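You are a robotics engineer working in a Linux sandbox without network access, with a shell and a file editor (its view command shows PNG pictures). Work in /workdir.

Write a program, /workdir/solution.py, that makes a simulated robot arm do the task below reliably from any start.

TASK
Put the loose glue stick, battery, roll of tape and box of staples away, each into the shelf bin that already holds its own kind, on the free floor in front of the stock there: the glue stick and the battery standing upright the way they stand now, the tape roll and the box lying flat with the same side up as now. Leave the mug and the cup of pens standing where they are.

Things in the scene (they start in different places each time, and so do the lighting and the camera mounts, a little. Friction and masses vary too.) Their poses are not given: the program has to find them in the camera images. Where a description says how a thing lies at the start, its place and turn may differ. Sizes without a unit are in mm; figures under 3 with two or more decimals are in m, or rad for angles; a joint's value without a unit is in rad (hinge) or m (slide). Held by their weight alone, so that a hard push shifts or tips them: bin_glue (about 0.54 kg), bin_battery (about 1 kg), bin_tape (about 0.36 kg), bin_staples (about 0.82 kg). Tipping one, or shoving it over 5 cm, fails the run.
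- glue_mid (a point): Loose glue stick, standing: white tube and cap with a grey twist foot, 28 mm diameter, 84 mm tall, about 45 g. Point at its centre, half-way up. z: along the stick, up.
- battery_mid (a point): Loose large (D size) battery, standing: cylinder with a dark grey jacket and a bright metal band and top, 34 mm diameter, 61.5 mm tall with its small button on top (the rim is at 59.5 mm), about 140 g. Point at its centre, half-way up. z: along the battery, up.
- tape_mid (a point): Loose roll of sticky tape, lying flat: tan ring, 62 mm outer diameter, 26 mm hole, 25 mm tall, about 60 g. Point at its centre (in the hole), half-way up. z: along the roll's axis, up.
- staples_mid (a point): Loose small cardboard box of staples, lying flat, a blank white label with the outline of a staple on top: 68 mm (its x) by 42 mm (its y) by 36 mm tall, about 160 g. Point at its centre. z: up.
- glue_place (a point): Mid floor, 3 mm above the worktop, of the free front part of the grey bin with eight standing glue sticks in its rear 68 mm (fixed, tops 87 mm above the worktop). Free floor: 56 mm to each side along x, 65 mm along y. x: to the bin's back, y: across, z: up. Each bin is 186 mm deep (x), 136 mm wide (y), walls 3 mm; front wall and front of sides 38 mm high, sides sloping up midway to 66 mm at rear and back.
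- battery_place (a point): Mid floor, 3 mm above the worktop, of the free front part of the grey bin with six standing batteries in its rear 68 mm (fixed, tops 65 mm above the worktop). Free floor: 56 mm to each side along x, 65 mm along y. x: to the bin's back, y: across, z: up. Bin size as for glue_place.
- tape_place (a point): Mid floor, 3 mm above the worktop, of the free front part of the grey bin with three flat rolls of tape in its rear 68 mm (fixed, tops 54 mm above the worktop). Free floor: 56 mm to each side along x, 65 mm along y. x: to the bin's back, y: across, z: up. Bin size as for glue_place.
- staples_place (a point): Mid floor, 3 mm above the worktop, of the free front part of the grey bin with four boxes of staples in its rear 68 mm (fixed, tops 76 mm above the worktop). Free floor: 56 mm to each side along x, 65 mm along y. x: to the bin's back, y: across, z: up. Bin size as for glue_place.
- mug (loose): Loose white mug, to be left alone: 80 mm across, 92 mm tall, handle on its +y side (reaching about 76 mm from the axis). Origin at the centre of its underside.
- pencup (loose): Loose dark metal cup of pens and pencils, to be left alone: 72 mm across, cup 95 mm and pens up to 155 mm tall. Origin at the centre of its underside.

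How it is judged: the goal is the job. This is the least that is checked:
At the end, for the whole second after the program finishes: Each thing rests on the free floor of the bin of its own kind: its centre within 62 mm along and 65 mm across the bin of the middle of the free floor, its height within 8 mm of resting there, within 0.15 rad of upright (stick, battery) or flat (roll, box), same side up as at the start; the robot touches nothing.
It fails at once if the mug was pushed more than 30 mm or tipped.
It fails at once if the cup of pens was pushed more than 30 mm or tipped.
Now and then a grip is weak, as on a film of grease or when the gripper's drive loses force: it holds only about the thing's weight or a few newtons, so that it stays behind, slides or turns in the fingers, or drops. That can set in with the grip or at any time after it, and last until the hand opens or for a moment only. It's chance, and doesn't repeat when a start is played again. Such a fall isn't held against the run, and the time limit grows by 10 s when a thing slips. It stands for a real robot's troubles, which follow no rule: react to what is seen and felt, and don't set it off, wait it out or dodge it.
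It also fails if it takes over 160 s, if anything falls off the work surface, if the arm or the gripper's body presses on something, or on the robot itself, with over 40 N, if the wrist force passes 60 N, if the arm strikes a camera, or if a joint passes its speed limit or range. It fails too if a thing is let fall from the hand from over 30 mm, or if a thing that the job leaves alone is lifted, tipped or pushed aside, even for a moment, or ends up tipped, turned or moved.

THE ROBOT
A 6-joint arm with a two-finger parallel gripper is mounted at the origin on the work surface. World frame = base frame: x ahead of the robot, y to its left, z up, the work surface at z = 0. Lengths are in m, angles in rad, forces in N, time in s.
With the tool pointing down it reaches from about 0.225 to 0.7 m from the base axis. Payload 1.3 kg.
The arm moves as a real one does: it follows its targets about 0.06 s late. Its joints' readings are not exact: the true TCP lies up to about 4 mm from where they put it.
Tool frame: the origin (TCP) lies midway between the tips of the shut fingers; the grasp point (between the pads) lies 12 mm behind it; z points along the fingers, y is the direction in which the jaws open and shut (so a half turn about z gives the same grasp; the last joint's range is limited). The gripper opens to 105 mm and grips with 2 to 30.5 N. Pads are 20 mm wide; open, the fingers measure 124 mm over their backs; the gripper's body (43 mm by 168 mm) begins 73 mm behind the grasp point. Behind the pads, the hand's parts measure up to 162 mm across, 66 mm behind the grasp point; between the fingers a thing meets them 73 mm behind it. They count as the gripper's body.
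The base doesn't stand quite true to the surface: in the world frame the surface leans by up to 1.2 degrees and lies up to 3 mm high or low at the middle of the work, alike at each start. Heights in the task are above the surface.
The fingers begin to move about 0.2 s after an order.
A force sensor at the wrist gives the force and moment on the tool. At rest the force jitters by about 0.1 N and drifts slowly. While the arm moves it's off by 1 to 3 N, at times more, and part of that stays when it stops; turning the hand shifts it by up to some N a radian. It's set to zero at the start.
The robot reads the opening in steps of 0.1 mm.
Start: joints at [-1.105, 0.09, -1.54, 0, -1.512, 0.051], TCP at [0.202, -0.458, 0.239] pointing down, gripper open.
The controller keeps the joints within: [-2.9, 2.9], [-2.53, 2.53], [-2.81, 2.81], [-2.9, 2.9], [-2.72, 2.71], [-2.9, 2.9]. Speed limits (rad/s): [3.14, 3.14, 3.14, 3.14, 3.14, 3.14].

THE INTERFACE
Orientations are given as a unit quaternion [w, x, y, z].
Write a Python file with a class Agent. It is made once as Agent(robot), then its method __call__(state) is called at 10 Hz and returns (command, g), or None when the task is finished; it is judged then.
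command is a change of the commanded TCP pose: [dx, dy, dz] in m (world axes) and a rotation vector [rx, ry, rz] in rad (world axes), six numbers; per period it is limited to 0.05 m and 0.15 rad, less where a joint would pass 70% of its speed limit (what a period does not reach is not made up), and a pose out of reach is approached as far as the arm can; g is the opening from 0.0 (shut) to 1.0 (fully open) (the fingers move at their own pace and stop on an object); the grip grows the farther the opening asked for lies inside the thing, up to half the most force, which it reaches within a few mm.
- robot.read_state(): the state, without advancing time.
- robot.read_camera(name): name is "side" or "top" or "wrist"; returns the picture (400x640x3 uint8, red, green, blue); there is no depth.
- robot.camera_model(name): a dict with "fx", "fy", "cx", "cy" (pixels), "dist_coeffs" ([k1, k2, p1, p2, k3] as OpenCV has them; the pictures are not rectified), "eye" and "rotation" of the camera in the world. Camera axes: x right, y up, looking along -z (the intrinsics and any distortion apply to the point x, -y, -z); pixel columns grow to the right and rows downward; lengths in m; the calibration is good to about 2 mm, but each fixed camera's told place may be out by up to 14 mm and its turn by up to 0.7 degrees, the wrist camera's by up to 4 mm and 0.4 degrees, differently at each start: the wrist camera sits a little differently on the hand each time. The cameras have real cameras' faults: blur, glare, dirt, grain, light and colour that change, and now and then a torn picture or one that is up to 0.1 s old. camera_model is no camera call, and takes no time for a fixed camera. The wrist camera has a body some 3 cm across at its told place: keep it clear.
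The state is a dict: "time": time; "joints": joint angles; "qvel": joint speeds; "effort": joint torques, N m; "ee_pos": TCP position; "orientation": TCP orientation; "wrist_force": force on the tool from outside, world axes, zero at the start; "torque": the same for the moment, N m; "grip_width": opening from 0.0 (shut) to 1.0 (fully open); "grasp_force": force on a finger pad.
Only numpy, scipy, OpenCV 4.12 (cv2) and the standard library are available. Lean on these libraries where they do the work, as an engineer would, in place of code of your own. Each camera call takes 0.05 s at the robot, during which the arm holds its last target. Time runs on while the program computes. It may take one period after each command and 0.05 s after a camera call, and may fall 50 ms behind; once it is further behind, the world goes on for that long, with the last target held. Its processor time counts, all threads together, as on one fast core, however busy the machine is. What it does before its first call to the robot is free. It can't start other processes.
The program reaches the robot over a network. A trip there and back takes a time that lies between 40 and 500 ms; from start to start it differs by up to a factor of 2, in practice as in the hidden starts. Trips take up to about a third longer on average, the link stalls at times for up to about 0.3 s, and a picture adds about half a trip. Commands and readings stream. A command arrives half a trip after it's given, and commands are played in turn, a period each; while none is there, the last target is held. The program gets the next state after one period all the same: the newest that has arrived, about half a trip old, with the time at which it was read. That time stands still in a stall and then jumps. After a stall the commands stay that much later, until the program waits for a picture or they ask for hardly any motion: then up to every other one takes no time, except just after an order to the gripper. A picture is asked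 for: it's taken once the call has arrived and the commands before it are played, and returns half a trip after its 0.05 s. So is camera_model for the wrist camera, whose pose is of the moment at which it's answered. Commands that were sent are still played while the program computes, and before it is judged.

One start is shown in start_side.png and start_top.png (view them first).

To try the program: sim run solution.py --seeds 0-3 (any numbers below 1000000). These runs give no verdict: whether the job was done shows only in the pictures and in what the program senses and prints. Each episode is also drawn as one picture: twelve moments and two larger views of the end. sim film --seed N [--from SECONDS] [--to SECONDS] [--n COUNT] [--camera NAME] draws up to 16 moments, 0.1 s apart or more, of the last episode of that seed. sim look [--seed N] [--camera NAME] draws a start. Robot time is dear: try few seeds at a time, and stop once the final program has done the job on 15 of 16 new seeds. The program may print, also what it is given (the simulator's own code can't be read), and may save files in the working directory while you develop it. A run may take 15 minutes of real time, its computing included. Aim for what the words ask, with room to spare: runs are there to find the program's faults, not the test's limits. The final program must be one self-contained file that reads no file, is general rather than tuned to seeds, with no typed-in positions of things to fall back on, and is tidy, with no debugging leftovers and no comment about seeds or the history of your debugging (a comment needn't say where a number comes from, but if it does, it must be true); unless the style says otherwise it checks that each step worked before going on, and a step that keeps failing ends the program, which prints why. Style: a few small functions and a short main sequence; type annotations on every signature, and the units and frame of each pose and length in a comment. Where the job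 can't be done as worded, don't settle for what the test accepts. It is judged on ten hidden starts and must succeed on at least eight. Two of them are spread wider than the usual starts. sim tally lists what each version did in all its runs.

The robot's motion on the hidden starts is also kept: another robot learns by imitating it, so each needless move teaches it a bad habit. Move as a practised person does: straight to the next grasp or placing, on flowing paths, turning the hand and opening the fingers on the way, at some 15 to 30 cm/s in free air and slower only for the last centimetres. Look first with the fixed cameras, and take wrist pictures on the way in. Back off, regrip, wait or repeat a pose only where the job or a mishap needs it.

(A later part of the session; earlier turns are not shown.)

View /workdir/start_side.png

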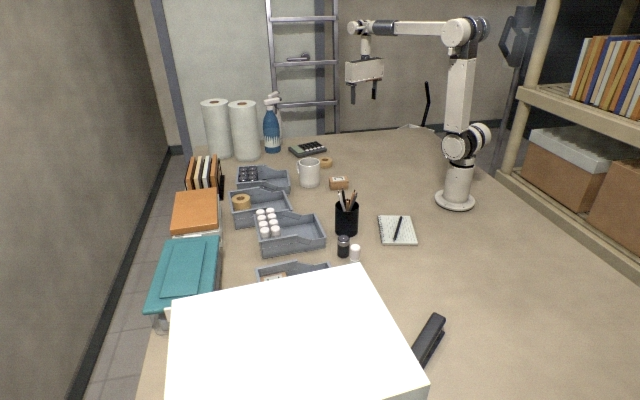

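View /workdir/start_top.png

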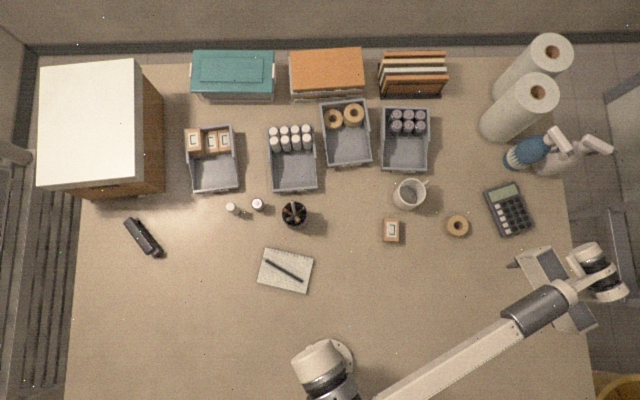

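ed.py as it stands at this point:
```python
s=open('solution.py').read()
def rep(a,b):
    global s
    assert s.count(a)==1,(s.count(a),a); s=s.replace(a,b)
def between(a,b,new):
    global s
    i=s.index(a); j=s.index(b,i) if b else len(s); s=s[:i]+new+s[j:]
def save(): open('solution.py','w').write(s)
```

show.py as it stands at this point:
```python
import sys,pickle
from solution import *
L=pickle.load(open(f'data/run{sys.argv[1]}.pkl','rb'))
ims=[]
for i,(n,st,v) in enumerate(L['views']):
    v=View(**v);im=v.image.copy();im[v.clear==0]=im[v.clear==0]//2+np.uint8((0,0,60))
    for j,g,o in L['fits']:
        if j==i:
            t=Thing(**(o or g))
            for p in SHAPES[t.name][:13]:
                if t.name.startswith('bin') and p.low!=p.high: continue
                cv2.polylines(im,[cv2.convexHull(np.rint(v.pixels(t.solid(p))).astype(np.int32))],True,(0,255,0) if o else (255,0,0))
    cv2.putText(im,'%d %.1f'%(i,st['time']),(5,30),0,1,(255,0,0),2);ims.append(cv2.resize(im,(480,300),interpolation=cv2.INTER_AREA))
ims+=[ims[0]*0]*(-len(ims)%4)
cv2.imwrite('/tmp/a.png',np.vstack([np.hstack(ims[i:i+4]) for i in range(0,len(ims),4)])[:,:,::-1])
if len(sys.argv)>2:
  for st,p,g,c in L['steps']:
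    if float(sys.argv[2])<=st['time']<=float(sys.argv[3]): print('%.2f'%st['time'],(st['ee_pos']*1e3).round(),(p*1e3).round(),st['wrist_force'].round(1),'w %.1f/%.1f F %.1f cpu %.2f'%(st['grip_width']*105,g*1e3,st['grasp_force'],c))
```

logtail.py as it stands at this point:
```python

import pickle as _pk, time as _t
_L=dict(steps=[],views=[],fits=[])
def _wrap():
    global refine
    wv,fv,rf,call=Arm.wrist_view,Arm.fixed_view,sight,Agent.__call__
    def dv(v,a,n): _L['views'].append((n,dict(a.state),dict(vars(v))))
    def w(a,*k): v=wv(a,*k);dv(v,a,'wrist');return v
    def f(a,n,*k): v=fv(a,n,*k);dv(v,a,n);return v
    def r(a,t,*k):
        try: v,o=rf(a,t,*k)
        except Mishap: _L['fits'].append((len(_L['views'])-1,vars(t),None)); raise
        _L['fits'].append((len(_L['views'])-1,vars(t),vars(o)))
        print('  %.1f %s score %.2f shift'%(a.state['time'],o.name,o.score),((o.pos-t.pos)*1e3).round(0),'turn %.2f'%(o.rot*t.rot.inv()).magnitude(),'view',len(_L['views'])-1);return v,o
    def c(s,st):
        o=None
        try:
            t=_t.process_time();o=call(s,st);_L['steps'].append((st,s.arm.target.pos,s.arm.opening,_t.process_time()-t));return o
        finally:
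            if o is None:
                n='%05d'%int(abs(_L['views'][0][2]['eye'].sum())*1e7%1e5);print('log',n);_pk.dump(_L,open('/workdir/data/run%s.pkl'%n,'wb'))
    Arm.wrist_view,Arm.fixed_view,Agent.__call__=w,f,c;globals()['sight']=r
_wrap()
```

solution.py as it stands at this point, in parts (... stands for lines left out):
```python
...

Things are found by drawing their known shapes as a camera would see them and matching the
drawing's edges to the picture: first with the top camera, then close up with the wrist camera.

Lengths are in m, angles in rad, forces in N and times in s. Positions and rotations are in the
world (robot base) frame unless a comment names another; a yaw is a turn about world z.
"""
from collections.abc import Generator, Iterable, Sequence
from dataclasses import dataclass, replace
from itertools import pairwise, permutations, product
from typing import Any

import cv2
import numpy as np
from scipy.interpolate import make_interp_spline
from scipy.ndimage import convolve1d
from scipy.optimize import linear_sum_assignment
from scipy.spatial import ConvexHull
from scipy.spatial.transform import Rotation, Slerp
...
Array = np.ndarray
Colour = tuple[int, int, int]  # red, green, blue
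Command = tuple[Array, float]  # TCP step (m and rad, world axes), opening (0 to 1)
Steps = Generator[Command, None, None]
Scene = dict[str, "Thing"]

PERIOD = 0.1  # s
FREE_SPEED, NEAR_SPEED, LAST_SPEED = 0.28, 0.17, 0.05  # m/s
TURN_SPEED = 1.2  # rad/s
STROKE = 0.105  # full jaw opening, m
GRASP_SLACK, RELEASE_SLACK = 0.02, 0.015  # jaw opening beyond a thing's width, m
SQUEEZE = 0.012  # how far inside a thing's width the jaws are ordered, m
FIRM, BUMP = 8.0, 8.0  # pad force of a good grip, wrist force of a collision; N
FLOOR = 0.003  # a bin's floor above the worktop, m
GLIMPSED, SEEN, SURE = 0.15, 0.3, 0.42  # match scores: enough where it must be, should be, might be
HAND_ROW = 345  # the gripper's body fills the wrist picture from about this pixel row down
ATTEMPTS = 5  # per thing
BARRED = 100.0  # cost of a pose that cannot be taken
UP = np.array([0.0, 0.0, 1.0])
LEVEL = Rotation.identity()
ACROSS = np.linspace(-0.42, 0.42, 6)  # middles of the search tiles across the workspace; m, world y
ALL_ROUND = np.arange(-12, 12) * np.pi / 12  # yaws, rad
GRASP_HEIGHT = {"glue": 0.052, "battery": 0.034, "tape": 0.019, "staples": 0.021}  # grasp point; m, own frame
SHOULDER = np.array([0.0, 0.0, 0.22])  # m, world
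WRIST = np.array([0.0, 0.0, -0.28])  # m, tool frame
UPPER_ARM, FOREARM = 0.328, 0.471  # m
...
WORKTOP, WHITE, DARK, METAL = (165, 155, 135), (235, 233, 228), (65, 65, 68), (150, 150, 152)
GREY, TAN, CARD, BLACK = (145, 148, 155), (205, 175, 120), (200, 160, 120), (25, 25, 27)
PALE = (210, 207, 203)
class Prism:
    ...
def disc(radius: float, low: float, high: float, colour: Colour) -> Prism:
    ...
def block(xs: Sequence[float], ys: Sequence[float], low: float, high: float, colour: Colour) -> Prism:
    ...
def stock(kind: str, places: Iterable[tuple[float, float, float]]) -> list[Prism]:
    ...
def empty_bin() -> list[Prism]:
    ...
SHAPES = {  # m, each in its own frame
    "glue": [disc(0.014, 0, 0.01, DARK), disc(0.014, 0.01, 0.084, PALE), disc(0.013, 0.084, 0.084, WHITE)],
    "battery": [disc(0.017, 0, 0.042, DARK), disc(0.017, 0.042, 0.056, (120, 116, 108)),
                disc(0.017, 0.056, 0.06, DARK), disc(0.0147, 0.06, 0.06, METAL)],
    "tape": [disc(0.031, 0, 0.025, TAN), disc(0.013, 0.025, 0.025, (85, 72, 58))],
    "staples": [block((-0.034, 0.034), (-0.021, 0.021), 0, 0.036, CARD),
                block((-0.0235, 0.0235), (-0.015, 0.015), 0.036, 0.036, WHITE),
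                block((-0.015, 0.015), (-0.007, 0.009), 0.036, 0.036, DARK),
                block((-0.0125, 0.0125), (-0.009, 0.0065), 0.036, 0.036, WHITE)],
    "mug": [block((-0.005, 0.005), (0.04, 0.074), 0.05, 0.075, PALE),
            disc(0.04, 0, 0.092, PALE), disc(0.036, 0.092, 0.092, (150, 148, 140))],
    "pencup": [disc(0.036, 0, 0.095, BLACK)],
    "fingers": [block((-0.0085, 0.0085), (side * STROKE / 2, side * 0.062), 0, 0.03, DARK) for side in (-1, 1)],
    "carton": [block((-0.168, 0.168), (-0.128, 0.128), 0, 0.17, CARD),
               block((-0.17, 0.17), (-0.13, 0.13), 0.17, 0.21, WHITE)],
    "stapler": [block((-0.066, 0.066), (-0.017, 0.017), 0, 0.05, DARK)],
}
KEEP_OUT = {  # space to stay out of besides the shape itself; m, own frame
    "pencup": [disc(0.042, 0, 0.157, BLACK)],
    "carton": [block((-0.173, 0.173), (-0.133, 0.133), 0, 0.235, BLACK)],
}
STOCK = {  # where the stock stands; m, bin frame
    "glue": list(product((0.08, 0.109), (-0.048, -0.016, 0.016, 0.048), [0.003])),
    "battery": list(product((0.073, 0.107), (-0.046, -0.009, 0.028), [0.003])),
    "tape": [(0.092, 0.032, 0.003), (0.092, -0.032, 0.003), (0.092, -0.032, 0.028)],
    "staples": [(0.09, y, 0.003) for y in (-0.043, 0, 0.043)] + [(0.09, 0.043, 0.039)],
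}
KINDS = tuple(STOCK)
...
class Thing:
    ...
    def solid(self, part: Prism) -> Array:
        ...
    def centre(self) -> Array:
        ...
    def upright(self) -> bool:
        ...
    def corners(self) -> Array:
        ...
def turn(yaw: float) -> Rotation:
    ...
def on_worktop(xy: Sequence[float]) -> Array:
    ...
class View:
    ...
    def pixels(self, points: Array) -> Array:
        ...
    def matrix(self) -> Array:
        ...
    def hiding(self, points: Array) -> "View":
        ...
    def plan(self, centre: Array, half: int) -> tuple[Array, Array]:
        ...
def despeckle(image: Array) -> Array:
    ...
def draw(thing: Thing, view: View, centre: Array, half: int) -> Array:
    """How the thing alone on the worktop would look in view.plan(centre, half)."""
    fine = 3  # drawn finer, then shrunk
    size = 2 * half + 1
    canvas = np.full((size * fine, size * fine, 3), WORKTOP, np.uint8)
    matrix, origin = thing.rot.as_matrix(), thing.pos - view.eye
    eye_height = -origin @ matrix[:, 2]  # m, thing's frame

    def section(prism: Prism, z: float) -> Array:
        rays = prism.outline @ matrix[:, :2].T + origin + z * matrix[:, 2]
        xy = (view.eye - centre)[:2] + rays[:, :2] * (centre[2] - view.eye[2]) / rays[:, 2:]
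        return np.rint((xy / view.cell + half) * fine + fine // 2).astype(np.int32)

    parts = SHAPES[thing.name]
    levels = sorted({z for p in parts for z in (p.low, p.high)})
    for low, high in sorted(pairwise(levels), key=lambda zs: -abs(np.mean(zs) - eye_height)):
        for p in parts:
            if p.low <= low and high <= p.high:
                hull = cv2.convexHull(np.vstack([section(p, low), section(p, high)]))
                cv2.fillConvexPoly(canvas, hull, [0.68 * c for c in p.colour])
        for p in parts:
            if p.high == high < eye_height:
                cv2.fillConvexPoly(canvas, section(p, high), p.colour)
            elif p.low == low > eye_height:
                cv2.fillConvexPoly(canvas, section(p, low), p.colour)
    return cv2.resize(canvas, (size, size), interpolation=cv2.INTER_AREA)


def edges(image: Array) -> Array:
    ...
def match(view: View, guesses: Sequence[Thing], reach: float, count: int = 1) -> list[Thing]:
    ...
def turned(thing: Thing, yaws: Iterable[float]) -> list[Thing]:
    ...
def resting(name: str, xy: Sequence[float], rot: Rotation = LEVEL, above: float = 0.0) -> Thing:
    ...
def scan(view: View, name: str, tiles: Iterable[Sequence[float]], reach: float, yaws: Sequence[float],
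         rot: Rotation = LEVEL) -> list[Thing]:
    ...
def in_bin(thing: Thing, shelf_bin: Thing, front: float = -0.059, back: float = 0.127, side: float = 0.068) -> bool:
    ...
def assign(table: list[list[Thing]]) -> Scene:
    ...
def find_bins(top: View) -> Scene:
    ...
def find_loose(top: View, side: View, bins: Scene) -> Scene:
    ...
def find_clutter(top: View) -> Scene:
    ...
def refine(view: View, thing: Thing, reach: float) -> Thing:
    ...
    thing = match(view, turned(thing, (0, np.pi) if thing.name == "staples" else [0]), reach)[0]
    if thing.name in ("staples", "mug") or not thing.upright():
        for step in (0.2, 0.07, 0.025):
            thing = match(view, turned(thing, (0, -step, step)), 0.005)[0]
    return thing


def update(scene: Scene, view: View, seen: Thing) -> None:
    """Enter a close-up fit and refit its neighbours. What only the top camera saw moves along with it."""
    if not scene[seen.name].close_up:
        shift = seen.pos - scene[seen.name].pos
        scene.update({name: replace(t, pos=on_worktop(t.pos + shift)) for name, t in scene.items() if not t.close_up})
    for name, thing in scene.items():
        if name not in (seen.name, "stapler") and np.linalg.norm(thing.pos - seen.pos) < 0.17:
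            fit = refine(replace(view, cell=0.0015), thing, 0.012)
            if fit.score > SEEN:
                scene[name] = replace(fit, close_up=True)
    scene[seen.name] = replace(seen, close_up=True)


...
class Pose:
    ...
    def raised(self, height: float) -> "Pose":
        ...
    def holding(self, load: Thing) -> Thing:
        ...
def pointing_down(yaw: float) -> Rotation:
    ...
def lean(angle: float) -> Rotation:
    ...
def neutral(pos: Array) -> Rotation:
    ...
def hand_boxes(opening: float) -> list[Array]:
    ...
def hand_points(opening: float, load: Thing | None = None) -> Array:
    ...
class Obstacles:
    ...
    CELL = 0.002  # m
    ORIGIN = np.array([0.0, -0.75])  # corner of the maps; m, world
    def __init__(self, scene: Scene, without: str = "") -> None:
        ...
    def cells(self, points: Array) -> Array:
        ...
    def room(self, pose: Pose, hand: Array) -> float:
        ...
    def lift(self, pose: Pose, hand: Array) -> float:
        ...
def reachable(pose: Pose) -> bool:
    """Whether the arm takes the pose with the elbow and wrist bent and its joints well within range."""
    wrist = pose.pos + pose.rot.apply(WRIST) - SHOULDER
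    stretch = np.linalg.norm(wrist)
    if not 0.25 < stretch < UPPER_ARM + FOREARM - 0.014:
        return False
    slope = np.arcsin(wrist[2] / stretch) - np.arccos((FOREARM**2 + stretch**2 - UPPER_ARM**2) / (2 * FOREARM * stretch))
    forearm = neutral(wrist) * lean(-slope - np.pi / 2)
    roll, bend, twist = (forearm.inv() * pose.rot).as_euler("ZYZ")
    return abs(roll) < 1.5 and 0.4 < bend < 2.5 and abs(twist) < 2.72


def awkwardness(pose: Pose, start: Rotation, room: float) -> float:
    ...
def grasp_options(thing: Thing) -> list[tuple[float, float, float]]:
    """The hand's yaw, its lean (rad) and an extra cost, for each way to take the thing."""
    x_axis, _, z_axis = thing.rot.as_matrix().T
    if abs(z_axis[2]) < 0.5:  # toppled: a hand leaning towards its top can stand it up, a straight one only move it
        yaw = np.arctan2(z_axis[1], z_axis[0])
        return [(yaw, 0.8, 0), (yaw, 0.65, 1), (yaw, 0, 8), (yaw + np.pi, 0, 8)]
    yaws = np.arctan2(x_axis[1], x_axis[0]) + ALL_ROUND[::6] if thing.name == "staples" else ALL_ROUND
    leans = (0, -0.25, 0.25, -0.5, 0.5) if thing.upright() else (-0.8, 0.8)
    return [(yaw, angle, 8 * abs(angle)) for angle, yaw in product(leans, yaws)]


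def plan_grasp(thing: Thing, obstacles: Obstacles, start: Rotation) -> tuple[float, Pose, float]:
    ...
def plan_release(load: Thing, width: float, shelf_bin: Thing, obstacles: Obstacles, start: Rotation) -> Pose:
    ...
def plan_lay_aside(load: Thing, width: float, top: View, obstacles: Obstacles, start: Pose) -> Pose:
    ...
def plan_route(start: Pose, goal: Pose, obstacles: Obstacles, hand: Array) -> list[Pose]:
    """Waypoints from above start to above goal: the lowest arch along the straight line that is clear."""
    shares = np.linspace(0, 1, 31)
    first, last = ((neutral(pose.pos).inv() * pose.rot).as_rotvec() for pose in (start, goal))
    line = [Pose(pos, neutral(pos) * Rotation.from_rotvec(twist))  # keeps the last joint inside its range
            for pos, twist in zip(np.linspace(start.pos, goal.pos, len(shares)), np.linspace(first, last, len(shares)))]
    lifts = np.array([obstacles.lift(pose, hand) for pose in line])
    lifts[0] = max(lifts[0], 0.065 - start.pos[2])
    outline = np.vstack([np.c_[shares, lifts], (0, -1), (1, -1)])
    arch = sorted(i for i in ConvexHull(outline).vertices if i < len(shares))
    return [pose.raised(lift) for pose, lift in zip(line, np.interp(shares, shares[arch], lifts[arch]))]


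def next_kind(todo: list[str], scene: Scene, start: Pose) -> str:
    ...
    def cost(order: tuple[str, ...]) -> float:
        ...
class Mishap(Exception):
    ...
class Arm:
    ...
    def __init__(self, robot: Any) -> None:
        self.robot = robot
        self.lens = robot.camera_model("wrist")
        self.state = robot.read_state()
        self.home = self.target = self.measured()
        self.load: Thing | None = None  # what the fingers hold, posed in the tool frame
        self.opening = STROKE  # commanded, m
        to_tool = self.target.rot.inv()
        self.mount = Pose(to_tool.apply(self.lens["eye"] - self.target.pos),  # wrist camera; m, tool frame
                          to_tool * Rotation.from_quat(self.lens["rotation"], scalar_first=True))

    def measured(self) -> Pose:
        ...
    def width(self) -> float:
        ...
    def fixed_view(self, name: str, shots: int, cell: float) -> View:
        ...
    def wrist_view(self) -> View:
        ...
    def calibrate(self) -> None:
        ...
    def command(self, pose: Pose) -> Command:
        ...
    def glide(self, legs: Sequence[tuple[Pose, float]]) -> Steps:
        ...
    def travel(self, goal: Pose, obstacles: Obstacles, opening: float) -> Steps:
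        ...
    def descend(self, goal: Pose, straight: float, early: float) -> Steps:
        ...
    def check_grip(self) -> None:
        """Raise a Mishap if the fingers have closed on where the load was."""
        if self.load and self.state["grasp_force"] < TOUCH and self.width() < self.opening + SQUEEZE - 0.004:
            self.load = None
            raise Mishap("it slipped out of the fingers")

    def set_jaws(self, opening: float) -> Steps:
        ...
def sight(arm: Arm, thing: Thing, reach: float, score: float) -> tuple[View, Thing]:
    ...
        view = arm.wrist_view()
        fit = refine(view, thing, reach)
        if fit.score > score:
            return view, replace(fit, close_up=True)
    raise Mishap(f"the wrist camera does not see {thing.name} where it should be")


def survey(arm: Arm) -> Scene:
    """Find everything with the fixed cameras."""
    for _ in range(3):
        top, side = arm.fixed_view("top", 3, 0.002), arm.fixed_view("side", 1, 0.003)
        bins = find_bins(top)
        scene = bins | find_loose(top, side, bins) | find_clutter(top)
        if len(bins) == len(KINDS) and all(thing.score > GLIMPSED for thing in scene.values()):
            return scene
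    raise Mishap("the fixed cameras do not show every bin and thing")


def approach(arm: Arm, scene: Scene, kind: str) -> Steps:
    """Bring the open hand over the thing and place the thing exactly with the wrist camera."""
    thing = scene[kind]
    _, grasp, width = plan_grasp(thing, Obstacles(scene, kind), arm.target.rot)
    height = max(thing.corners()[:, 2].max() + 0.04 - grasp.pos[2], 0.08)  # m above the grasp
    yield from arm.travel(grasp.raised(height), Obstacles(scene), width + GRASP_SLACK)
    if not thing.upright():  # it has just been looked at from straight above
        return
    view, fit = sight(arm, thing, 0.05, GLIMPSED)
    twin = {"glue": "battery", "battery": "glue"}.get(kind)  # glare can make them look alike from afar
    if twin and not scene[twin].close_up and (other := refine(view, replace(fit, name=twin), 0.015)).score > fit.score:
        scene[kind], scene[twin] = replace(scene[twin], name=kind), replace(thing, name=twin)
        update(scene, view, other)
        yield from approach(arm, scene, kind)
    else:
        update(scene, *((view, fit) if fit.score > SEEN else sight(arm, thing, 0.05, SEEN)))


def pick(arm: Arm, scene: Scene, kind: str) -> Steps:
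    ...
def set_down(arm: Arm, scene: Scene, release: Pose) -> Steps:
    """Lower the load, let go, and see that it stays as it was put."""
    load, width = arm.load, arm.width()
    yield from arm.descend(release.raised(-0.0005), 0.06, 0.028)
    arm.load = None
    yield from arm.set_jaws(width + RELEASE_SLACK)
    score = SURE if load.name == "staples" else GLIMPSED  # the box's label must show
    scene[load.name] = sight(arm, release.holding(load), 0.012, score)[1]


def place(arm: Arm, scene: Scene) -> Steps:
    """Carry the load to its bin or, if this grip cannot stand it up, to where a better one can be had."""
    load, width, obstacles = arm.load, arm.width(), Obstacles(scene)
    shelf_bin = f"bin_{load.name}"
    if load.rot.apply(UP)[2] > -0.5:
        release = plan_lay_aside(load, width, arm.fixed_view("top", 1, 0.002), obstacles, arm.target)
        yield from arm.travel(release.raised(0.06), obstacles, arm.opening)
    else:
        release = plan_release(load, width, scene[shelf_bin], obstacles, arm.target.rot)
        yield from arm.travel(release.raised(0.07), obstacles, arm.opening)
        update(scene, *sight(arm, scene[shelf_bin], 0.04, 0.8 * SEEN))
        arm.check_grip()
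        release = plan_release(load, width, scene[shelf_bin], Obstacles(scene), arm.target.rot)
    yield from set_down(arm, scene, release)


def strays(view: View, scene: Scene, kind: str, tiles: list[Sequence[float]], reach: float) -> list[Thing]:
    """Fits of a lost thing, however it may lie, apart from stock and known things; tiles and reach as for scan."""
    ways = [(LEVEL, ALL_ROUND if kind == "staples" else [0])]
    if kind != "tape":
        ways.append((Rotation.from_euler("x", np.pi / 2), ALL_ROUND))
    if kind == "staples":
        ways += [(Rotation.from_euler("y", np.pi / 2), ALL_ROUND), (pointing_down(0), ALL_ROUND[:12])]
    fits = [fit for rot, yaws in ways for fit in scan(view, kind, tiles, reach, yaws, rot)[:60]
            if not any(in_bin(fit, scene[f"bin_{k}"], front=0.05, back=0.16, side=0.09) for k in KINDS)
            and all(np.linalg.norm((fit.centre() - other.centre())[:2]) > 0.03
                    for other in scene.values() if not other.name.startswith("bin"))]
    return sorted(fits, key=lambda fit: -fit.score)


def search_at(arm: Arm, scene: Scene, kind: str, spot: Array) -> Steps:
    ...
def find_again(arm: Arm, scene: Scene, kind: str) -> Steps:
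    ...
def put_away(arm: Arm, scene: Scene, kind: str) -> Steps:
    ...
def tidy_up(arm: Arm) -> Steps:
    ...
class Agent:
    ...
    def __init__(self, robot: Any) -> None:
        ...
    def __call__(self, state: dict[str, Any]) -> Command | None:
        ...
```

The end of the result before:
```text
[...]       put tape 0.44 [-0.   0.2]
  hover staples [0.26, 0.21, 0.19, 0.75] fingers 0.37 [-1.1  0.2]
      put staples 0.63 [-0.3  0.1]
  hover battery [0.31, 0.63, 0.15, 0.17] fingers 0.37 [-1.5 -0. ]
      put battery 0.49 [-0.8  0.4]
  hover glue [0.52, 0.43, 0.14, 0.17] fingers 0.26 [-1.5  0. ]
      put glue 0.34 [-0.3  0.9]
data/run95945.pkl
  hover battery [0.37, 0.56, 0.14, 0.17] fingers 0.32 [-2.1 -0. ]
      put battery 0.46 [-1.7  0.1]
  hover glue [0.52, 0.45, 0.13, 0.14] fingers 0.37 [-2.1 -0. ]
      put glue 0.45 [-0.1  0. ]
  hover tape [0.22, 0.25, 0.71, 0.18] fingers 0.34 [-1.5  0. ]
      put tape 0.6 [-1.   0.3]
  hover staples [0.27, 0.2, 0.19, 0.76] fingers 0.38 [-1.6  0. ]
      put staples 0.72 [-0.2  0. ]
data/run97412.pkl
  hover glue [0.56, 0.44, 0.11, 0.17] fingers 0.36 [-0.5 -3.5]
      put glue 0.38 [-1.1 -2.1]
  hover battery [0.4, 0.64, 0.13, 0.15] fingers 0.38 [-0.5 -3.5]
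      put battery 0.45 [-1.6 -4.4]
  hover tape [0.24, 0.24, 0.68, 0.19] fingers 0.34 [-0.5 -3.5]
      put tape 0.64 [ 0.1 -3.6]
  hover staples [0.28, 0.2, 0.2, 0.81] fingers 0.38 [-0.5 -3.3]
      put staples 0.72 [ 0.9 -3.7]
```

```bash
cd /workdir; python3 - <<'E'
from ed import *
rep('''(forearm.inv() * pose.rot).as_euler''','''(turn(np.pi) * forearm.inv() * pose.rot * turn(np.pi)).as_euler''')
between("    view, fit = sight(arm, thing, 0.05, GLIMPSED)","def pick",'''    view, fit = sight(arm, thing, 0.05, SEEN)
    twin = {"glue": "battery", "battery": "glue"}.get(kind)  # glare can make them look alike from afar
    if twin and not scene[twin].close_up:
        rival = refine(view, replace(fit, name=twin), 0.015)
        if rival.score > fit.score + 0.03:
            scene[kind], scene[twin], fit = replace(scene[twin], name=kind), replace(thing, name=twin), rival
    update(scene, view, fit)
    if fit.name != kind:
        yield from approach(arm, scene, kind)


''')
rep("0.15, 0.3, 0.42","0.15, 0.28, 0.42");rep("0.8 * SEEN","SEEN")
rep("            if fit.score > SEEN:\n                scene[name]","            if fit.score > (SURE if name in KINDS else SEEN):\n                scene[name]")
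save()
E
sed -i "s/_L\['views'\]\[0\]\[2\]/_L['views'][1][2]/" logtail.py
cat >> logtail.py <<'E'
_sa=search_at
def search_at(arm,scene,kind,spot):
    yield from _sa(arm,scene,kind,spot)
    t=scene.get(kind);print('  search',spot.round(3),t and (t.centre().round(3),t.rot.apply(UP).round(2),round(t.score,2)),'view',len(_L['views'])-1)
    if t:_L['fits'].append((len(_L['views'])-1,vars(t),vars(t)))
E
cat > inject.py <<'E'
_c0=Arm.command;_n={}
def _cmd(a,p):
    s,g=_c0(a,p)
    if a.load and a.load.name in _DROP:
        k=a.load.name;_n[k]=_n.get(k,0)+1
        if 0<=_n[k]-_DROP[k]<3: g+=0.16
    return s,g
Arm.command=_cmd
E
(cat solution.py logtail.py inject.py; echo "_DROP=dict(glue=7,battery=7,tape=7,staples=7)") > devrun.py; sim run devrun.py --seeds 1,2
```

```text
seed 1: stopped at 7.80 s: the program stopped with an error, or used up its computing time (7.8 s, 3.47 s of it while the program computed)
  peaks (forces smoothed over 0.04 s; joint_speed as a share of its limit): {'wrist_N': 0.82, 'joint_speed': 0.18}
  printed:
    Traceback (most recent call last):
      File "/workdir/devrun.py", line 890, in c
        t=_t.process_time();o=call(s,st);_L['steps'].append((st,s.arm.target.pos,s.arm.opening,_t.process_time()-t));return o
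                              ~~~~^^^^^^
      File "/workdir/devrun.py", line 872, in __call__
        return next(self.steps, None)
      File "/workdir/devrun.py", line 856, in tidy_up
        yield from put_away(arm, scene, kind)
      File "/workdir/devrun.py", line 835, in put_away
        yield from pick(arm, scene, kind)
      File "/workdir/devrun.py", line 736, in pick
        yield from arm.set_jaws(width - SQUEEZE)
      File "/workdir/devrun.py", line 676, in set_jaws
        touches += self.state["grasp_force"] > TOUCH
                                               ^^^^^
    NameError: name 'TOUCH' is not defined
      6.3 glue score 0.46 shift [ 11. -20.   0.] turn 0.00 view 3
    log 97412
seed 2: stopped at 8.17 s: the program stopped with an error, or used up its computing time (8.17 s, 3.32 s of it while the program computed)
  peaks (forces smoothed over 0.04 s; joint_speed as a share of its limit): {'wrist_N': 1.38, 'joint_speed': 0.27}
  printed:
    Traceback (most recent call last):
      File "/workdir/devrun.py", line 890, in c
        t=_t.process_time();o=call(s,st);_L['steps'].append((st,s.arm.target.pos,s.arm.opening,_t.process_time()-t));return o
                              ~~~~^^^^^^
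      File "/workdir/devrun.py", line 872, in __call__
        return next(self.steps, None)
      File "/workdir/devrun.py", line 856, in tidy_up
        yield from put_away(arm, scene, kind)
      File "/workdir/devrun.py", line 835, in put_away
        yield from pick(arm, scene, kind)
      File "/workdir/devrun.py", line 736, in pick
        yield from arm.set_jaws(width - SQUEEZE)
      File "/workdir/devrun.py", line 676, in set_jaws
        touches += self.state["grasp_force"] > TOUCH
                                               ^^^^^
    NameError: name 'TOUCH' is not defined
      6.7 staples score 0.75 shift [-12.  -3.   0.] turn 0.00 view 3
    log 55593
seed 1 drawn, picture: /workdir/pics/film_13_1.png
seed 2 drawn, picture: /workdir/pics/film_13_2.png
2 run
```

```bash
cd /workdir; python3 - <<'E'
from ed import *
between("FIRM, BUMP","FLOOR =",'''TOUCH, FIRM = 0.1, 8.0  # pad force of any contact and of a good grip, N
BUMP = 8.0  # change of wrist force that ends a descent, N
''')
save()
E
cat > lint.py <<'E'
import ast,builtins
src=open('solution.py').read();t=ast.parse(src);d=set(dir(builtins));u=set()
for n in ast.walk(t):
    if isinstance(n,ast.Name):(u if isinstance(n.ctx,ast.Load) else d).add(n.id)
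    elif isinstance(n,(ast.FunctionDef,ast.ClassDef,ast.ExceptHandler)):d.add(n.name)
    elif isinstance(n,ast.arg):d.add(n.arg)
    elif isinstance(n,ast.alias):d.add(n.asname or n.name)
    if isinstance(n,ast.FunctionDef) and (not n.returns or any(not a.annotation and a.arg!='self' for a in n.args.args)):print('annot',n.name)
at={n.attr for n in ast.walk(t) if isinstance(n,ast.Attribute)}
print('undefined',u-d,'unused',d-u-at-set(dir(builtins)),'long',[i+1 for i,l in enumerate(src.split('\n')) if len(l)>120])
E
python3 lint.py
(cat solution.py logtail.py inject.py; echo "_DROP=dict(glue=7,battery=7,tape=7,staples=7)") > devrun.py; sim run devrun.py --seeds 1
```

```text
undefined set() unused {'_', '__init__', '__call__', 'Agent'} long [467]
seed 1: ran (36.05 s, 15.06 s of it while the program computed)
  peaks (forces smoothed over 0.04 s; joint_speed as a share of its limit): {'wrist_N': 2.15, 'joint_speed': 0.26}
  printed:
      6.1 glue score 0.46 shift [ 11. -20.   0.] turn 0.00 view 3
    glue: it slipped out of the fingers
      search [ 0.531 -0.032  0.122] None view 5
      search [ 0.426 -0.033  0.016] None view 8
      search [ 0.569 -0.309  0.017] None view 12
      search [0.56  0.03  0.015] None view 15
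    Stopped: glue is nowhere to be seen
    log 97412
seed 1 drawn, picture: /workdir/pics/film_14_1.png
1 run
```

```bash
cd /workdir; python3 show.py 97412 7.5 13; sim film --seed 1 --from 8 --to 14 --n 12 --camera side
```

View /tmp/a.png

```text
7.50 [ 429. -226.   45.] [ 429. -226.   44.] [-0.   0.6  0.2] w 48.0/16.0 F 0.0 cpu 0.00
7.60 [ 429. -226.   45.] [ 429. -226.   44.] [0.  0.6 0.1] w 48.0/16.0 F 0.0 cpu 0.00
7.69 [ 429. -226.   45.] [ 429. -226.   44.] [0.1 0.5 0.1] w 48.0/16.0 F 0.0 cpu 0.00
7.79 [ 429. -226.   45.] [ 429. -226.   44.] [0.1 0.5 0.3] w 33.9/16.0 F 0.0 cpu 0.00
7.89 [ 429. -226.   45.] [ 429. -226.   45.] [0.2 0.5 0.4] w 27.6/16.0 F 15.2 cpu 0.06
7.99 [ 429. -226.   45.] [ 430. -225.   51.] [0.3 0.5 0.4] w 27.6/16.0 F 15.2 cpu 0.00
8.10 [ 429. -226.   45.] [ 433. -218.   60.] [0.4 0.4 0.4] w 27.6/16.0 F 15.2 cpu 0.00
8.19 [ 427. -225.   45.] [ 440. -205.   70.] [ 0.3  0.7 -0.8] w 27.6/16.0 F 15.2 cpu 0.00
8.29 [ 427. -221.   49.] [ 451. -185.   80.] [-0.8  0.5 -0.5] w 27.6/16.0 F 15.2 cpu 0.00
8.39 [ 433. -212.   60.] [ 462. -162.   89.] [-0.1 -0.1 -0.3] w 27.6/16.0 F 15.2 cpu 0.00
8.49 [ 443. -196.   73.] [ 475. -138.   96.] [ 0.5  0.4 -1.1] w 27.6/16.0 F 15.2 cpu 0.00
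8.60 [ 456. -173.   83.] [ 487. -115.  102.] [-0.4  1.4 -1.1] w 27.6/16.0 F 15.2 cpu 0.00
8.70 [ 468. -150.   92.] [500. -91. 107.] [ 0.4  0.2 -1.3] w 27.6/16.0 F 15.2 cpu 0.00
8.79 [ 480. -128.  101.] [512. -66. 112.] [ 0.7  0.  -0.6] w 27.6/16.0 F 15.2 cpu 0.00
8.89 [ 493. -104.  108.] [525. -42. 117.] [-0.4 -0.2 -0.7] w 32.1/16.0 F 0.0 cpu 0.00
9.00 [507. -78. 113.] [538. -18. 121.] [-0.1 -0.1 -0.6] w 32.7/16.0 F 0.0 cpu 0.00
9.10 [519. -54. 118.] [550.   6. 124.] [-0.  -0.2 -0.2] w 32.5/16.0 F 0.0 cpu 0.00
9.19 [531. -32. 122.] [549.   4. 124.] [0.5 0.2 0.8] w 20.5/105.0 F 0.0 cpu 0.02
9.28 [542. -10. 126.] [546.  -2. 125.] [0.7 0.6 0.7] w 16.6/105.0 F 0.0 cpu 0.00
9.40 [551.   7. 128.] [540. -13. 127.] [ 0.5  1.6 -0.1] w 16.1/105.0 F 0.0 cpu 0.00
9.50 [549.   4. 126.] [535. -24. 129.] [ 0.4  0.8 -0.3] w 16.0/105.0 F 0.0 cpu 0.00
9.59 [544.  -5. 125.] [531. -30. 130.] [0.3 1.2 0.2] w 16.0/105.0 F 0.0 cpu 0.00
9.69 [538. -17. 127.] [531. -32. 130.] [0.9 0.7 0.3] w 30.1/105.0 F 0.0 cpu 0.00
9.80 [533. -28. 129.] [531. -32. 130.] [0.1 0.  0.9] w 53.7/105.0 F 0.0 cpu 0.00
9.90 [531. -32. 130.] [529. -33. 130.] [-0.   0.5 -0.1] w 76.3/105.0 F 0.0 cpu 1.92
12.12 [531. -32. 131.] [524. -40. 130.] [ 0.4  0.6 -0.2] w 104.9/105.0 F 0.0 cpu 0.00
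12.22 [530. -32. 130.] [513. -53. 130.] [0.6 0.8 0.2] w 104.9/105.0 F 0.0 cpu 0.00
12.32 [526. -35. 129.] [499. -70. 130.] [ 0.5  0.5 -0.5] w 104.9/105.0 F 0.0 cpu 0.00
12.41 [519. -44. 129.] [483. -89. 130.] [0.3 0.7 0.8] w 104.9/105.0 F 0.0 cpu 0.00
12.52 [507. -60. 130.] [ 467. -108.  130.] [-0.   1.   1.5] w 104.9/105.0 F 0.0 cpu 0.00
12.62 [490. -80. 130.] [ 453. -126.  130.] [0.4 0.5 0.2] w 104.9/105.0 F 0.0 cpu 0.00
12.72 [475. -97. 130.] [ 442. -139.  130.] [-0.4 -0.4  1.3] w 104.9/105.0 F 0.0 cpu 0.00
12.82 [ 460. -116.  130.] [ 437. -145.  130.] [0.7 0.5 0.2] w 104.9/105.0 F 0.0 cpu 0.00
12.91 [ 448. -131.  130.] [ 436. -147.  130.] [0.8 0.3 0.2] w 104.9/105.0 F 0.0 cpu 0.00
picture: /workdir/pics/part_0_1.png
```

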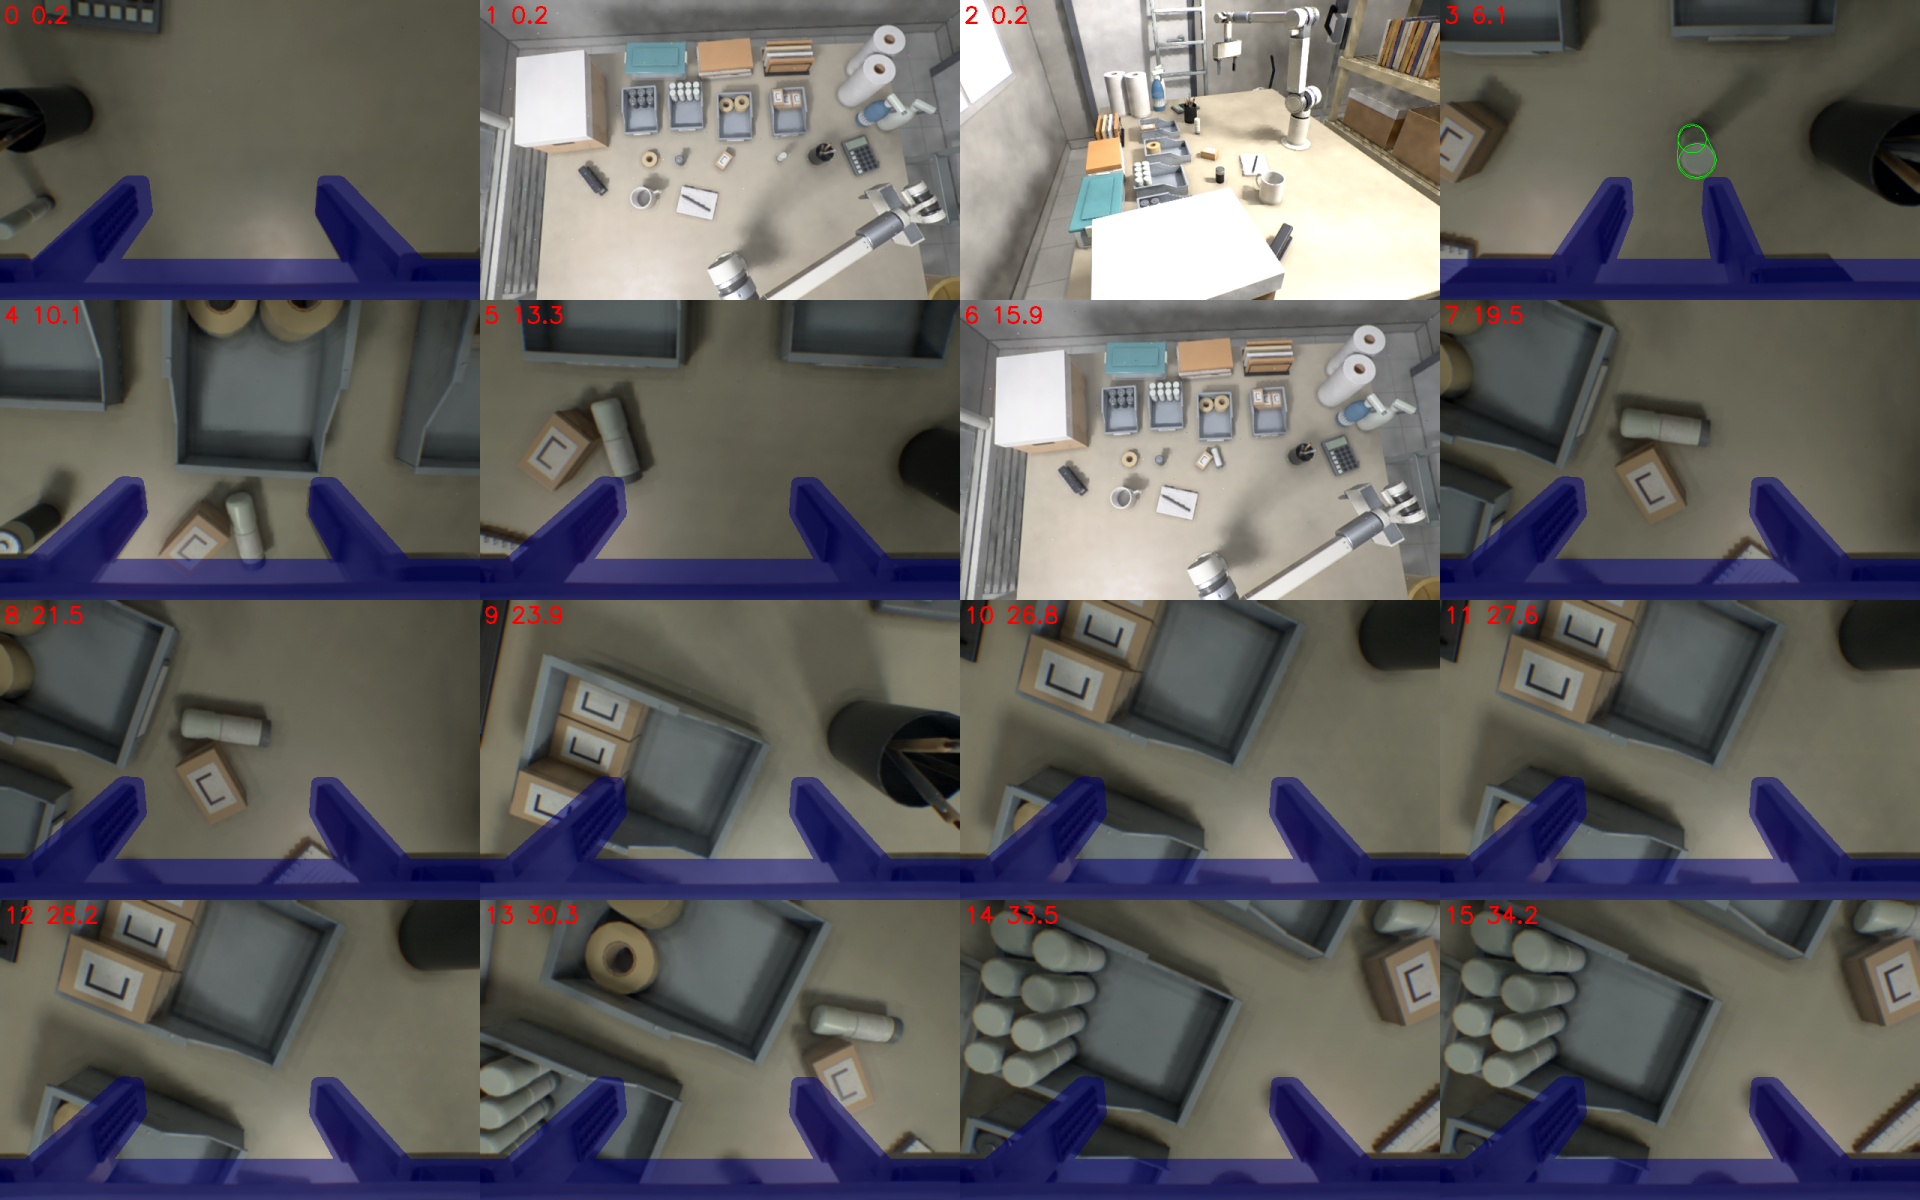

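```bash
cd /workdir; cp data/run97412.pkl data/drop1.pkl; python3 - <<'E'
from ed import *
rep("[0.68 * c for c in p.colour]","[side_shade * c for c in p.colour]")
between("            if p.high == high < eye","    return cv2.resize(canvas",'''            if p.high == high < eye_height or p.low == low > eye_height:
                end = section(p, high if high < eye_height else low)
                cv2.fillConvexPoly(canvas, end, [end_shade * c for c in p.colour])
''')
rep("    parts = SHAPES[thing.name]\n","    side_shade, end_shade = (0.68, 1) if abs(matrix[2, 2]) > 0.5 else (1, 0.68)  # lit from above\n    parts = SHAPES[thing.name]\n")
save()
E
cat > t.py <<'E'
import pickle,glob,time
from solution import *
L=pickle.load(open('data/drop1.pkl','rb'));V=[View(**v[2]) for v in L['views']]
sc=find_bins(V[1]);sc|=find_loose(V[1],V[2],sc);del sc['glue']
print('top',[(f.centre().round(3).tolist(),round(f.score,2)) for f in strays(V[6],sc,'glue',list(product((0.28, 0.45, 0.62), ACROSS)),.095)[:6]])
sc={k:replace(t,pos=t.pos+(.011,-.02,0)) for k,t in sc.items()}
for gain in (0,1):
 for i in (4,5,7,8,10,13,14):
    v=V[i];p=L['views'][i][1]['ee_pos']
    if gain:v=replace(v,image=v.image*np.float32(150/np.median(v.image)))
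    F=strays(replace(v,cell=.002),sc,'glue',[p[:2]+s for s in product((-.09,0,.09),repeat=2)],.05)
    f=F[0];g=next(g for g in F if np.linalg.norm(g.centre()-f.centre())>.06)
    print(gain,i,f.centre().round(3),f.rot.apply(UP).round(2),round(f.score,2),'fine',round(refine(v,f,.01).score,2),'flip',[round(refine(replace(v,cell=c),turned(f,[np.pi])[0],.015).score,2) for c in (.002,.001)],'next',round(g.score,2),round(refine(v,g,.01).score,2),g.upright())
E
OPENBLAS_NUM_THREADS=1 python3 t.py
```

```text
top [([0.426, -0.033, 0.016], 0.5), ([0.211, 0.108, 0.016], 0.46), ([0.435, -0.03, 0.016], 0.43), ([0.298, 0.168, 0.016], 0.42), ([0.214, 0.117, 0.016], 0.42), ([0.298, 0.168, 0.015], 0.42)]
0 4 [ 0.439 -0.048  0.016] [0.97 0.26 0.  ] 0.48 fine 0.49 flip [0.43, 0.43] next 0.47 0.48 False
0 5 [ 0.567 -0.257  0.017] [ 0. -1.  0.] 0.48 fine 0.43 flip [0.4, 0.34] next 0.44 0.41 False
0 7 [ 0.438 -0.049  0.016] [0.97 0.26 0.  ] 0.43 fine 0.52 flip [0.37, 0.43] next 0.36 0.35 False
0 8 [ 0.438 -0.049  0.016] [0.97 0.26 0.  ] 0.44 fine 0.52 flip [0.37, 0.43] next 0.35 0.35 False
0 10 [ 0.601 -0.309  0.017] [-1. -0.  0.] 0.39 fine 0.33 flip [0.27, 0.25] next 0.35 0.33 False
0 13 [0.619 0.154 0.014] [ 0. -1.  0.] 0.5 fine 0.43 flip [0.34, 0.3] next 0.5 0.51 False
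0 14 [0.459 0.157 0.015] [-0.97  0.26  0.  ] 0.41 fine 0.36 flip [0.11, 0.13] next 0.39 0.36 False
1 4 [ 0.439 -0.05   0.016] [0.97 0.26 0.  ] 0.47 fine 0.49 flip [0.43, 0.42] next 0.47 0.48 False
1 5 [ 0.567 -0.257  0.017] [ 0. -1.  0.] 0.48 fine 0.43 flip [0.4, 0.34] next 0.44 0.41 False
1 7 [ 0.438 -0.049  0.016] [0.97 0.26 0.  ] 0.43 fine 0.51 flip [0.36, 0.42] next 0.37 0.35 False
1 8 [ 0.438 -0.049  0.016] [0.97 0.26 0.  ] 0.43 fine 0.51 flip [0.36, 0.42] next 0.36 0.34 False
1 10 [ 0.601 -0.309  0.017] [-1. -0.  0.] 0.39 fine 0.34 flip [0.28, 0.26] next 0.35 0.33 False
1 13 [ 0.439 -0.05   0.016] [0.97 0.26 0.  ] 0.5 fine 0.51 flip [0.39, 0.4] next 0.5 0.43 False
1 14 [0.459 0.157 0.015] [-0.97  0.26  0.  ] 0.42 fine 0.37 flip [0.18, 0.16] next 0.4 0.36 False
```

```bash
cd /workdir; python3 - <<'E'
from ed import *
rep("from collections.abc","from collections import Counter\nfrom collections.abc")
rep("    lifts[0] = max(lifts[0], 0.065 - start.pos[2])","    lifts[0] = max(lifts[0], 0.05 - start.pos[2] - start.rot.apply(hand)[:, 2].min())  # above flat clutter")
rep("        self.opening = STROKE  # commanded, m\n","        self.last_touch = self.target.pos  # where the TCP was when the fingers were last at a thing; m, world\n        self.opening = STROKE  # commanded, m\n")
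rep('''        if self.load and self.state["grasp_force"] < TOUCH and self.width()''','''        if self.load and self.state["grasp_force"] > TOUCH:
            self.last_touch = self.measured().pos
        elif self.load and self.width()''')
rep("    yield from approach(arm, scene, kind)\n    thing, obstacles","    arm.last_touch = scene[kind].centre()\n    yield from approach(arm, scene, kind)\n    thing, obstacles")
rep("self.last_touch = self.target.pos  # where the TCP was when the fingers were last at a thing","self.last_touch = self.target.pos  # where the thing being handled was last known to be")
import ed; ed.s=ed.s.replace("last_touch","last_known")
rep('''score = SURE if load.name == "staples" else GLIMPSED  # the box's label must show''','''score = SURE if load.name == "staples" and release.holding(load).upright() else SEEN  # the label must show''')
rep("0.15, 0.28, 0.42","0.15, 0.25, 0.42")
rep("def update(",'''def stowed(scene: Scene, kind: str) -> bool:
    """Whether the thing is known to stand on the free floor of its own bin."""
    return kind in scene and scene[kind].upright() and in_bin(scene[kind], scene[f"bin_{kind}"], back=0.056)


def changes(top: View, before: View, scene: Scene) -> View:
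    """The top view lined up with the scene and narrowed to what has changed, stowed things apart."""
    bins = [scene[f"bin_{kind}"] for kind in KINDS]
    offset = np.median([b.pos - match(top, [b], 0.04)[0].pos for b in bins], axis=0)
    ratio = np.log((top.image + np.float32(25)) / (before.image + np.float32(25)))
    change = abs(cv2.GaussianBlur(ratio, (0, 0), 1.5) - cv2.GaussianBlur(ratio, (0, 0), 12)).max(2)
    top = replace(top, eye=top.eye + offset, clear=cv2.dilate((change > 0.07).astype(np.uint8), np.ones((11, 11))))
    for kind in KINDS:
        if stowed(scene, kind):
            top = top.hiding(scene[kind].corners())
    return top


def strays(view: View, kind: str, tiles: list[Sequence[float]], reach: float) -> list[Thing]:
    """Fits of a thing however it may have fallen, best first; tiles and reach as for scan."""
    ways = [(LEVEL, ALL_ROUND if kind == "staples" else [0])]
    if kind != "tape":
        ways.append((Rotation.from_euler("x", np.pi / 2), ALL_ROUND))
    if kind == "staples":
        ways += [(Rotation.from_euler("y", np.pi / 2), ALL_ROUND), (Rotation.from_euler("x", np.pi), ALL_ROUND[:12])]
    fits = [fit for rot, yaws in ways for fit in scan(view, kind, tiles, reach, yaws, rot)]
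    return sorted(fits, key=lambda fit: -fit.score)


def update(''')
between("def strays(view: View, scene","class Agent",'''def look_down(arm: Arm, scene: Scene, guess: Thing) -> Generator[Command, None, View]:
    """Take a wrist picture, jaws wide open, from straight above where a thing may be."""
    obstacles = Obstacles(scene)
    x, y, _ = plan_grasp(guess, obstacles, arm.target.rot)[1].rot.apply((1, 0, 0))
    above = Pose(np.r_[guess.centre()[:2], 0.125], pointing_down(np.arctan2(y, x)))
    if not reachable(above):
        above = Pose(above.pos, neutral(above.pos))
    yield from arm.travel(above, Obstacles(scene | {guess.name: guess}), STROKE)
    yield from arm.set_jaws(STROKE)
    return arm.wrist_view()


def settle(view: View, scene: Scene, fit: Thing) -> Thing:
    """A rough fit made exact, at the height of the worktop or bin floor under it."""
    floor = FLOOR * any(in_bin(fit, scene[f"bin_{kind}"]) for kind in KINDS)
    return replace(refine(view, resting(fit.name, fit.centre(), fit.rot, floor), 0.015), close_up=True)


def find_again(arm: Arm, scene: Scene, kind: str, first_top: View) -> Generator[Command, None, Thing]:
    """Look for a lost thing where it was last known to be, then wherever the top picture has changed."""
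    guess = resting(kind, arm.last_known)
    view = yield from look_down(arm, scene, guess)
    fit = settle(view, scene, strays(replace(view, cell=0.002), kind, [guess.pos], 0.045)[0])
    if fit.upright() and fit.score > (SEEN if np.linalg.norm(fit.pos - guess.pos) < 0.012 else SURE):
        return fit
    for _ in range(3):
        yield from arm.travel(arm.home, Obstacles(scene | {kind: guess}), STROKE)  # out of the top camera's way
        top = changes(arm.fixed_view("top", 3, 0.003), first_top, scene)
        tiles = [xy for xy in product((0.28, 0.45, 0.62), ACROSS) if top.plan(on_worktop(xy), 32)[1].any()]
        for guess in strays(top, kind, tiles, 0.095)[:1]:
            view = yield from look_down(arm, scene, guess)
            rough = strays(replace(view, cell=0.002), kind, [guess.centre()], 0.025)[:8]
            fit = max((settle(view, scene, fit) for fit in rough), key=lambda fit: fit.score)
            rolled = np.linalg.norm(refine(arm.wrist_view(), fit, 0.02).centre() - fit.centre())  # m
            if fit.score > SEEN and rolled < 0.004:
                return fit
    raise Mishap(f"{kind} cannot be found again")


def tidy_up(arm: Arm) -> Steps:
    """The main sequence."""
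    arm.calibrate()
    scene, first_top = survey(arm)
    tries: Counter[str] = Counter()
    while todo := [kind for kind in KINDS if not stowed(scene, kind)]:
        kind = arm.load.name if arm.load else next_kind(todo, scene, arm.target)
        tries[kind] += 1
        if tries[kind] > ATTEMPTS:
            raise Mishap(f"{kind} is not in its bin after {ATTEMPTS} tries")
        try:
            if not arm.load:
                yield from pick(arm, scene, kind)
            yield from place(arm, scene)
        except Mishap as mishap:
            print(f"{kind}: {mishap}")
            if not arm.load:
                scene.pop(kind, None)
                scene[kind] = yield from find_again(arm, scene, kind, first_top)
    yield from arm.travel(arm.target, Obstacles(scene), arm.opening)
    print("Done: all four things were seen standing in their bins")


''')
rep("def survey(arm: Arm) -> Scene:\n    \"\"\"Find everything with the fixed cameras.","def survey(arm: Arm) -> tuple[Scene, View]:\n    \"\"\"Find everything with the fixed cameras; also returns the top view.")
rep("            return scene\n","            return scene, top\n")
rep("        return next(self.steps, None)\n",'''        try:
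            return next(self.steps, None)
        except Mishap as mishap:
            print(f"Stopped: {mishap}")
            return None
''')
rep("# toppled: a hand leaning towards its top can stand it up, a straight one only move it","# toppled: only a hand leaning towards its top can stand it up")
save()
s=open('logtail.py').read();s=s[:s.index('_sa=')]+'''_sa=find_again
def find_again(arm,*k):
    t=yield from _sa(arm,*k)
    print('  found',t.centre().round(3),t.rot.apply(UP).round(2),round(t.score,2),'view',len(_L['views'])-1,arm.state['time'])
    _L['fits'].append((len(_L['views'])-1,vars(t),vars(t)));return t
''';open('logtail.py','w').write(s)
E
python3 lint.py
(cat solution.py logtail.py inject.py; echo "_DROP=dict(glue=7,battery=7,tape=7,staples=7)") > devrun.py; sim run devrun.py --seeds 1
```

```text
undefined set() unused {'_', '__call__', 'Agent', '__init__'} long [497]
seed 1: ran (108.17 s, 10.87 s of it while the program computed)
  peaks (forces smoothed over 0.04 s; joint_speed as a share of its limit): {'wrist_N': 51.75, 'joint_speed': 0.63}
  printed:
      6.3 glue score 0.46 shift [ 11. -20.   0.] turn 0.00 view 3
    glue: it slipped out of the fingers
      found [ 0.53  -0.194  0.017] [ 1.   -0.01  0.  ] 0.43 view 7 17.1417
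      19.4 battery score 0.63 shift [ 3.  2. -0.] turn 0.00 view 8
    battery: it slipped out of the fingers
      found [0.502 0.307 0.017] [0.34 0.94 0.  ] 0.43 view 12 32.6333
      34.9 tape score 0.66 shift [-1.  0.  0.] turn 0.00 view 13
    tape: it slipped out of the fingers
      found [0.486 0.209 0.013] [0. 0. 1.] 0.68 view 14 39.5167
      40.6 tape score 0.67 shift [0. 0. 0.] turn 0.00 view 15
      44.4 bin_tape score 0.64 shift [ 0. -6. -0.] turn 0.03 view 16
      46.5 tape score 0.56 shift [0. 0. 0.] turn 0.00 view 17
      48.9 staples score 0.80 shift [-2.  5. -0.] turn 0.11 view 18
    staples: it slipped out of the fingers
      found [ 0.474 -0.077  0.02 ] [0. 0. 1.] 0.8 view 19 53.375
      55.1 staples score 0.77 shift [1. 0. 0.] turn 0.00 view 20
      58.8 bin_staples score 0.64 shift [ 0. -2.  0.] turn 0.00 view 21
      60.9 staples score 0.72 shift [-1.  0.  0.] turn 0.00 view 22
      69.3 battery score 0.45 shift [-1. -2.  0.] turn 0.02 view 24
      75.5 bin_battery score 0.54 shift [-2.  2.  0.] turn 0.00 view 25
      77.2 battery score 0.44 shift [-1.  0.  0.] turn 0.00 view 26
    glue: the wrist camera does not see glue where it should be
      found [0.388 0.109 0.015] [ 0.96 -0.27  0.  ] 0.5 view 33 96.7667
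    glue: the wrist camera does not see bin_glue where it should be
    glue: the wrist camera does not see bin_glue where it should be
    glue: the wrist camera does not see bin_glue where it should be
    Stopped: glue is not in its bin after 5 tries
    log 97412
seed 1 drawn, picture: /workdir/pics/film_15_1.png
1 run
```

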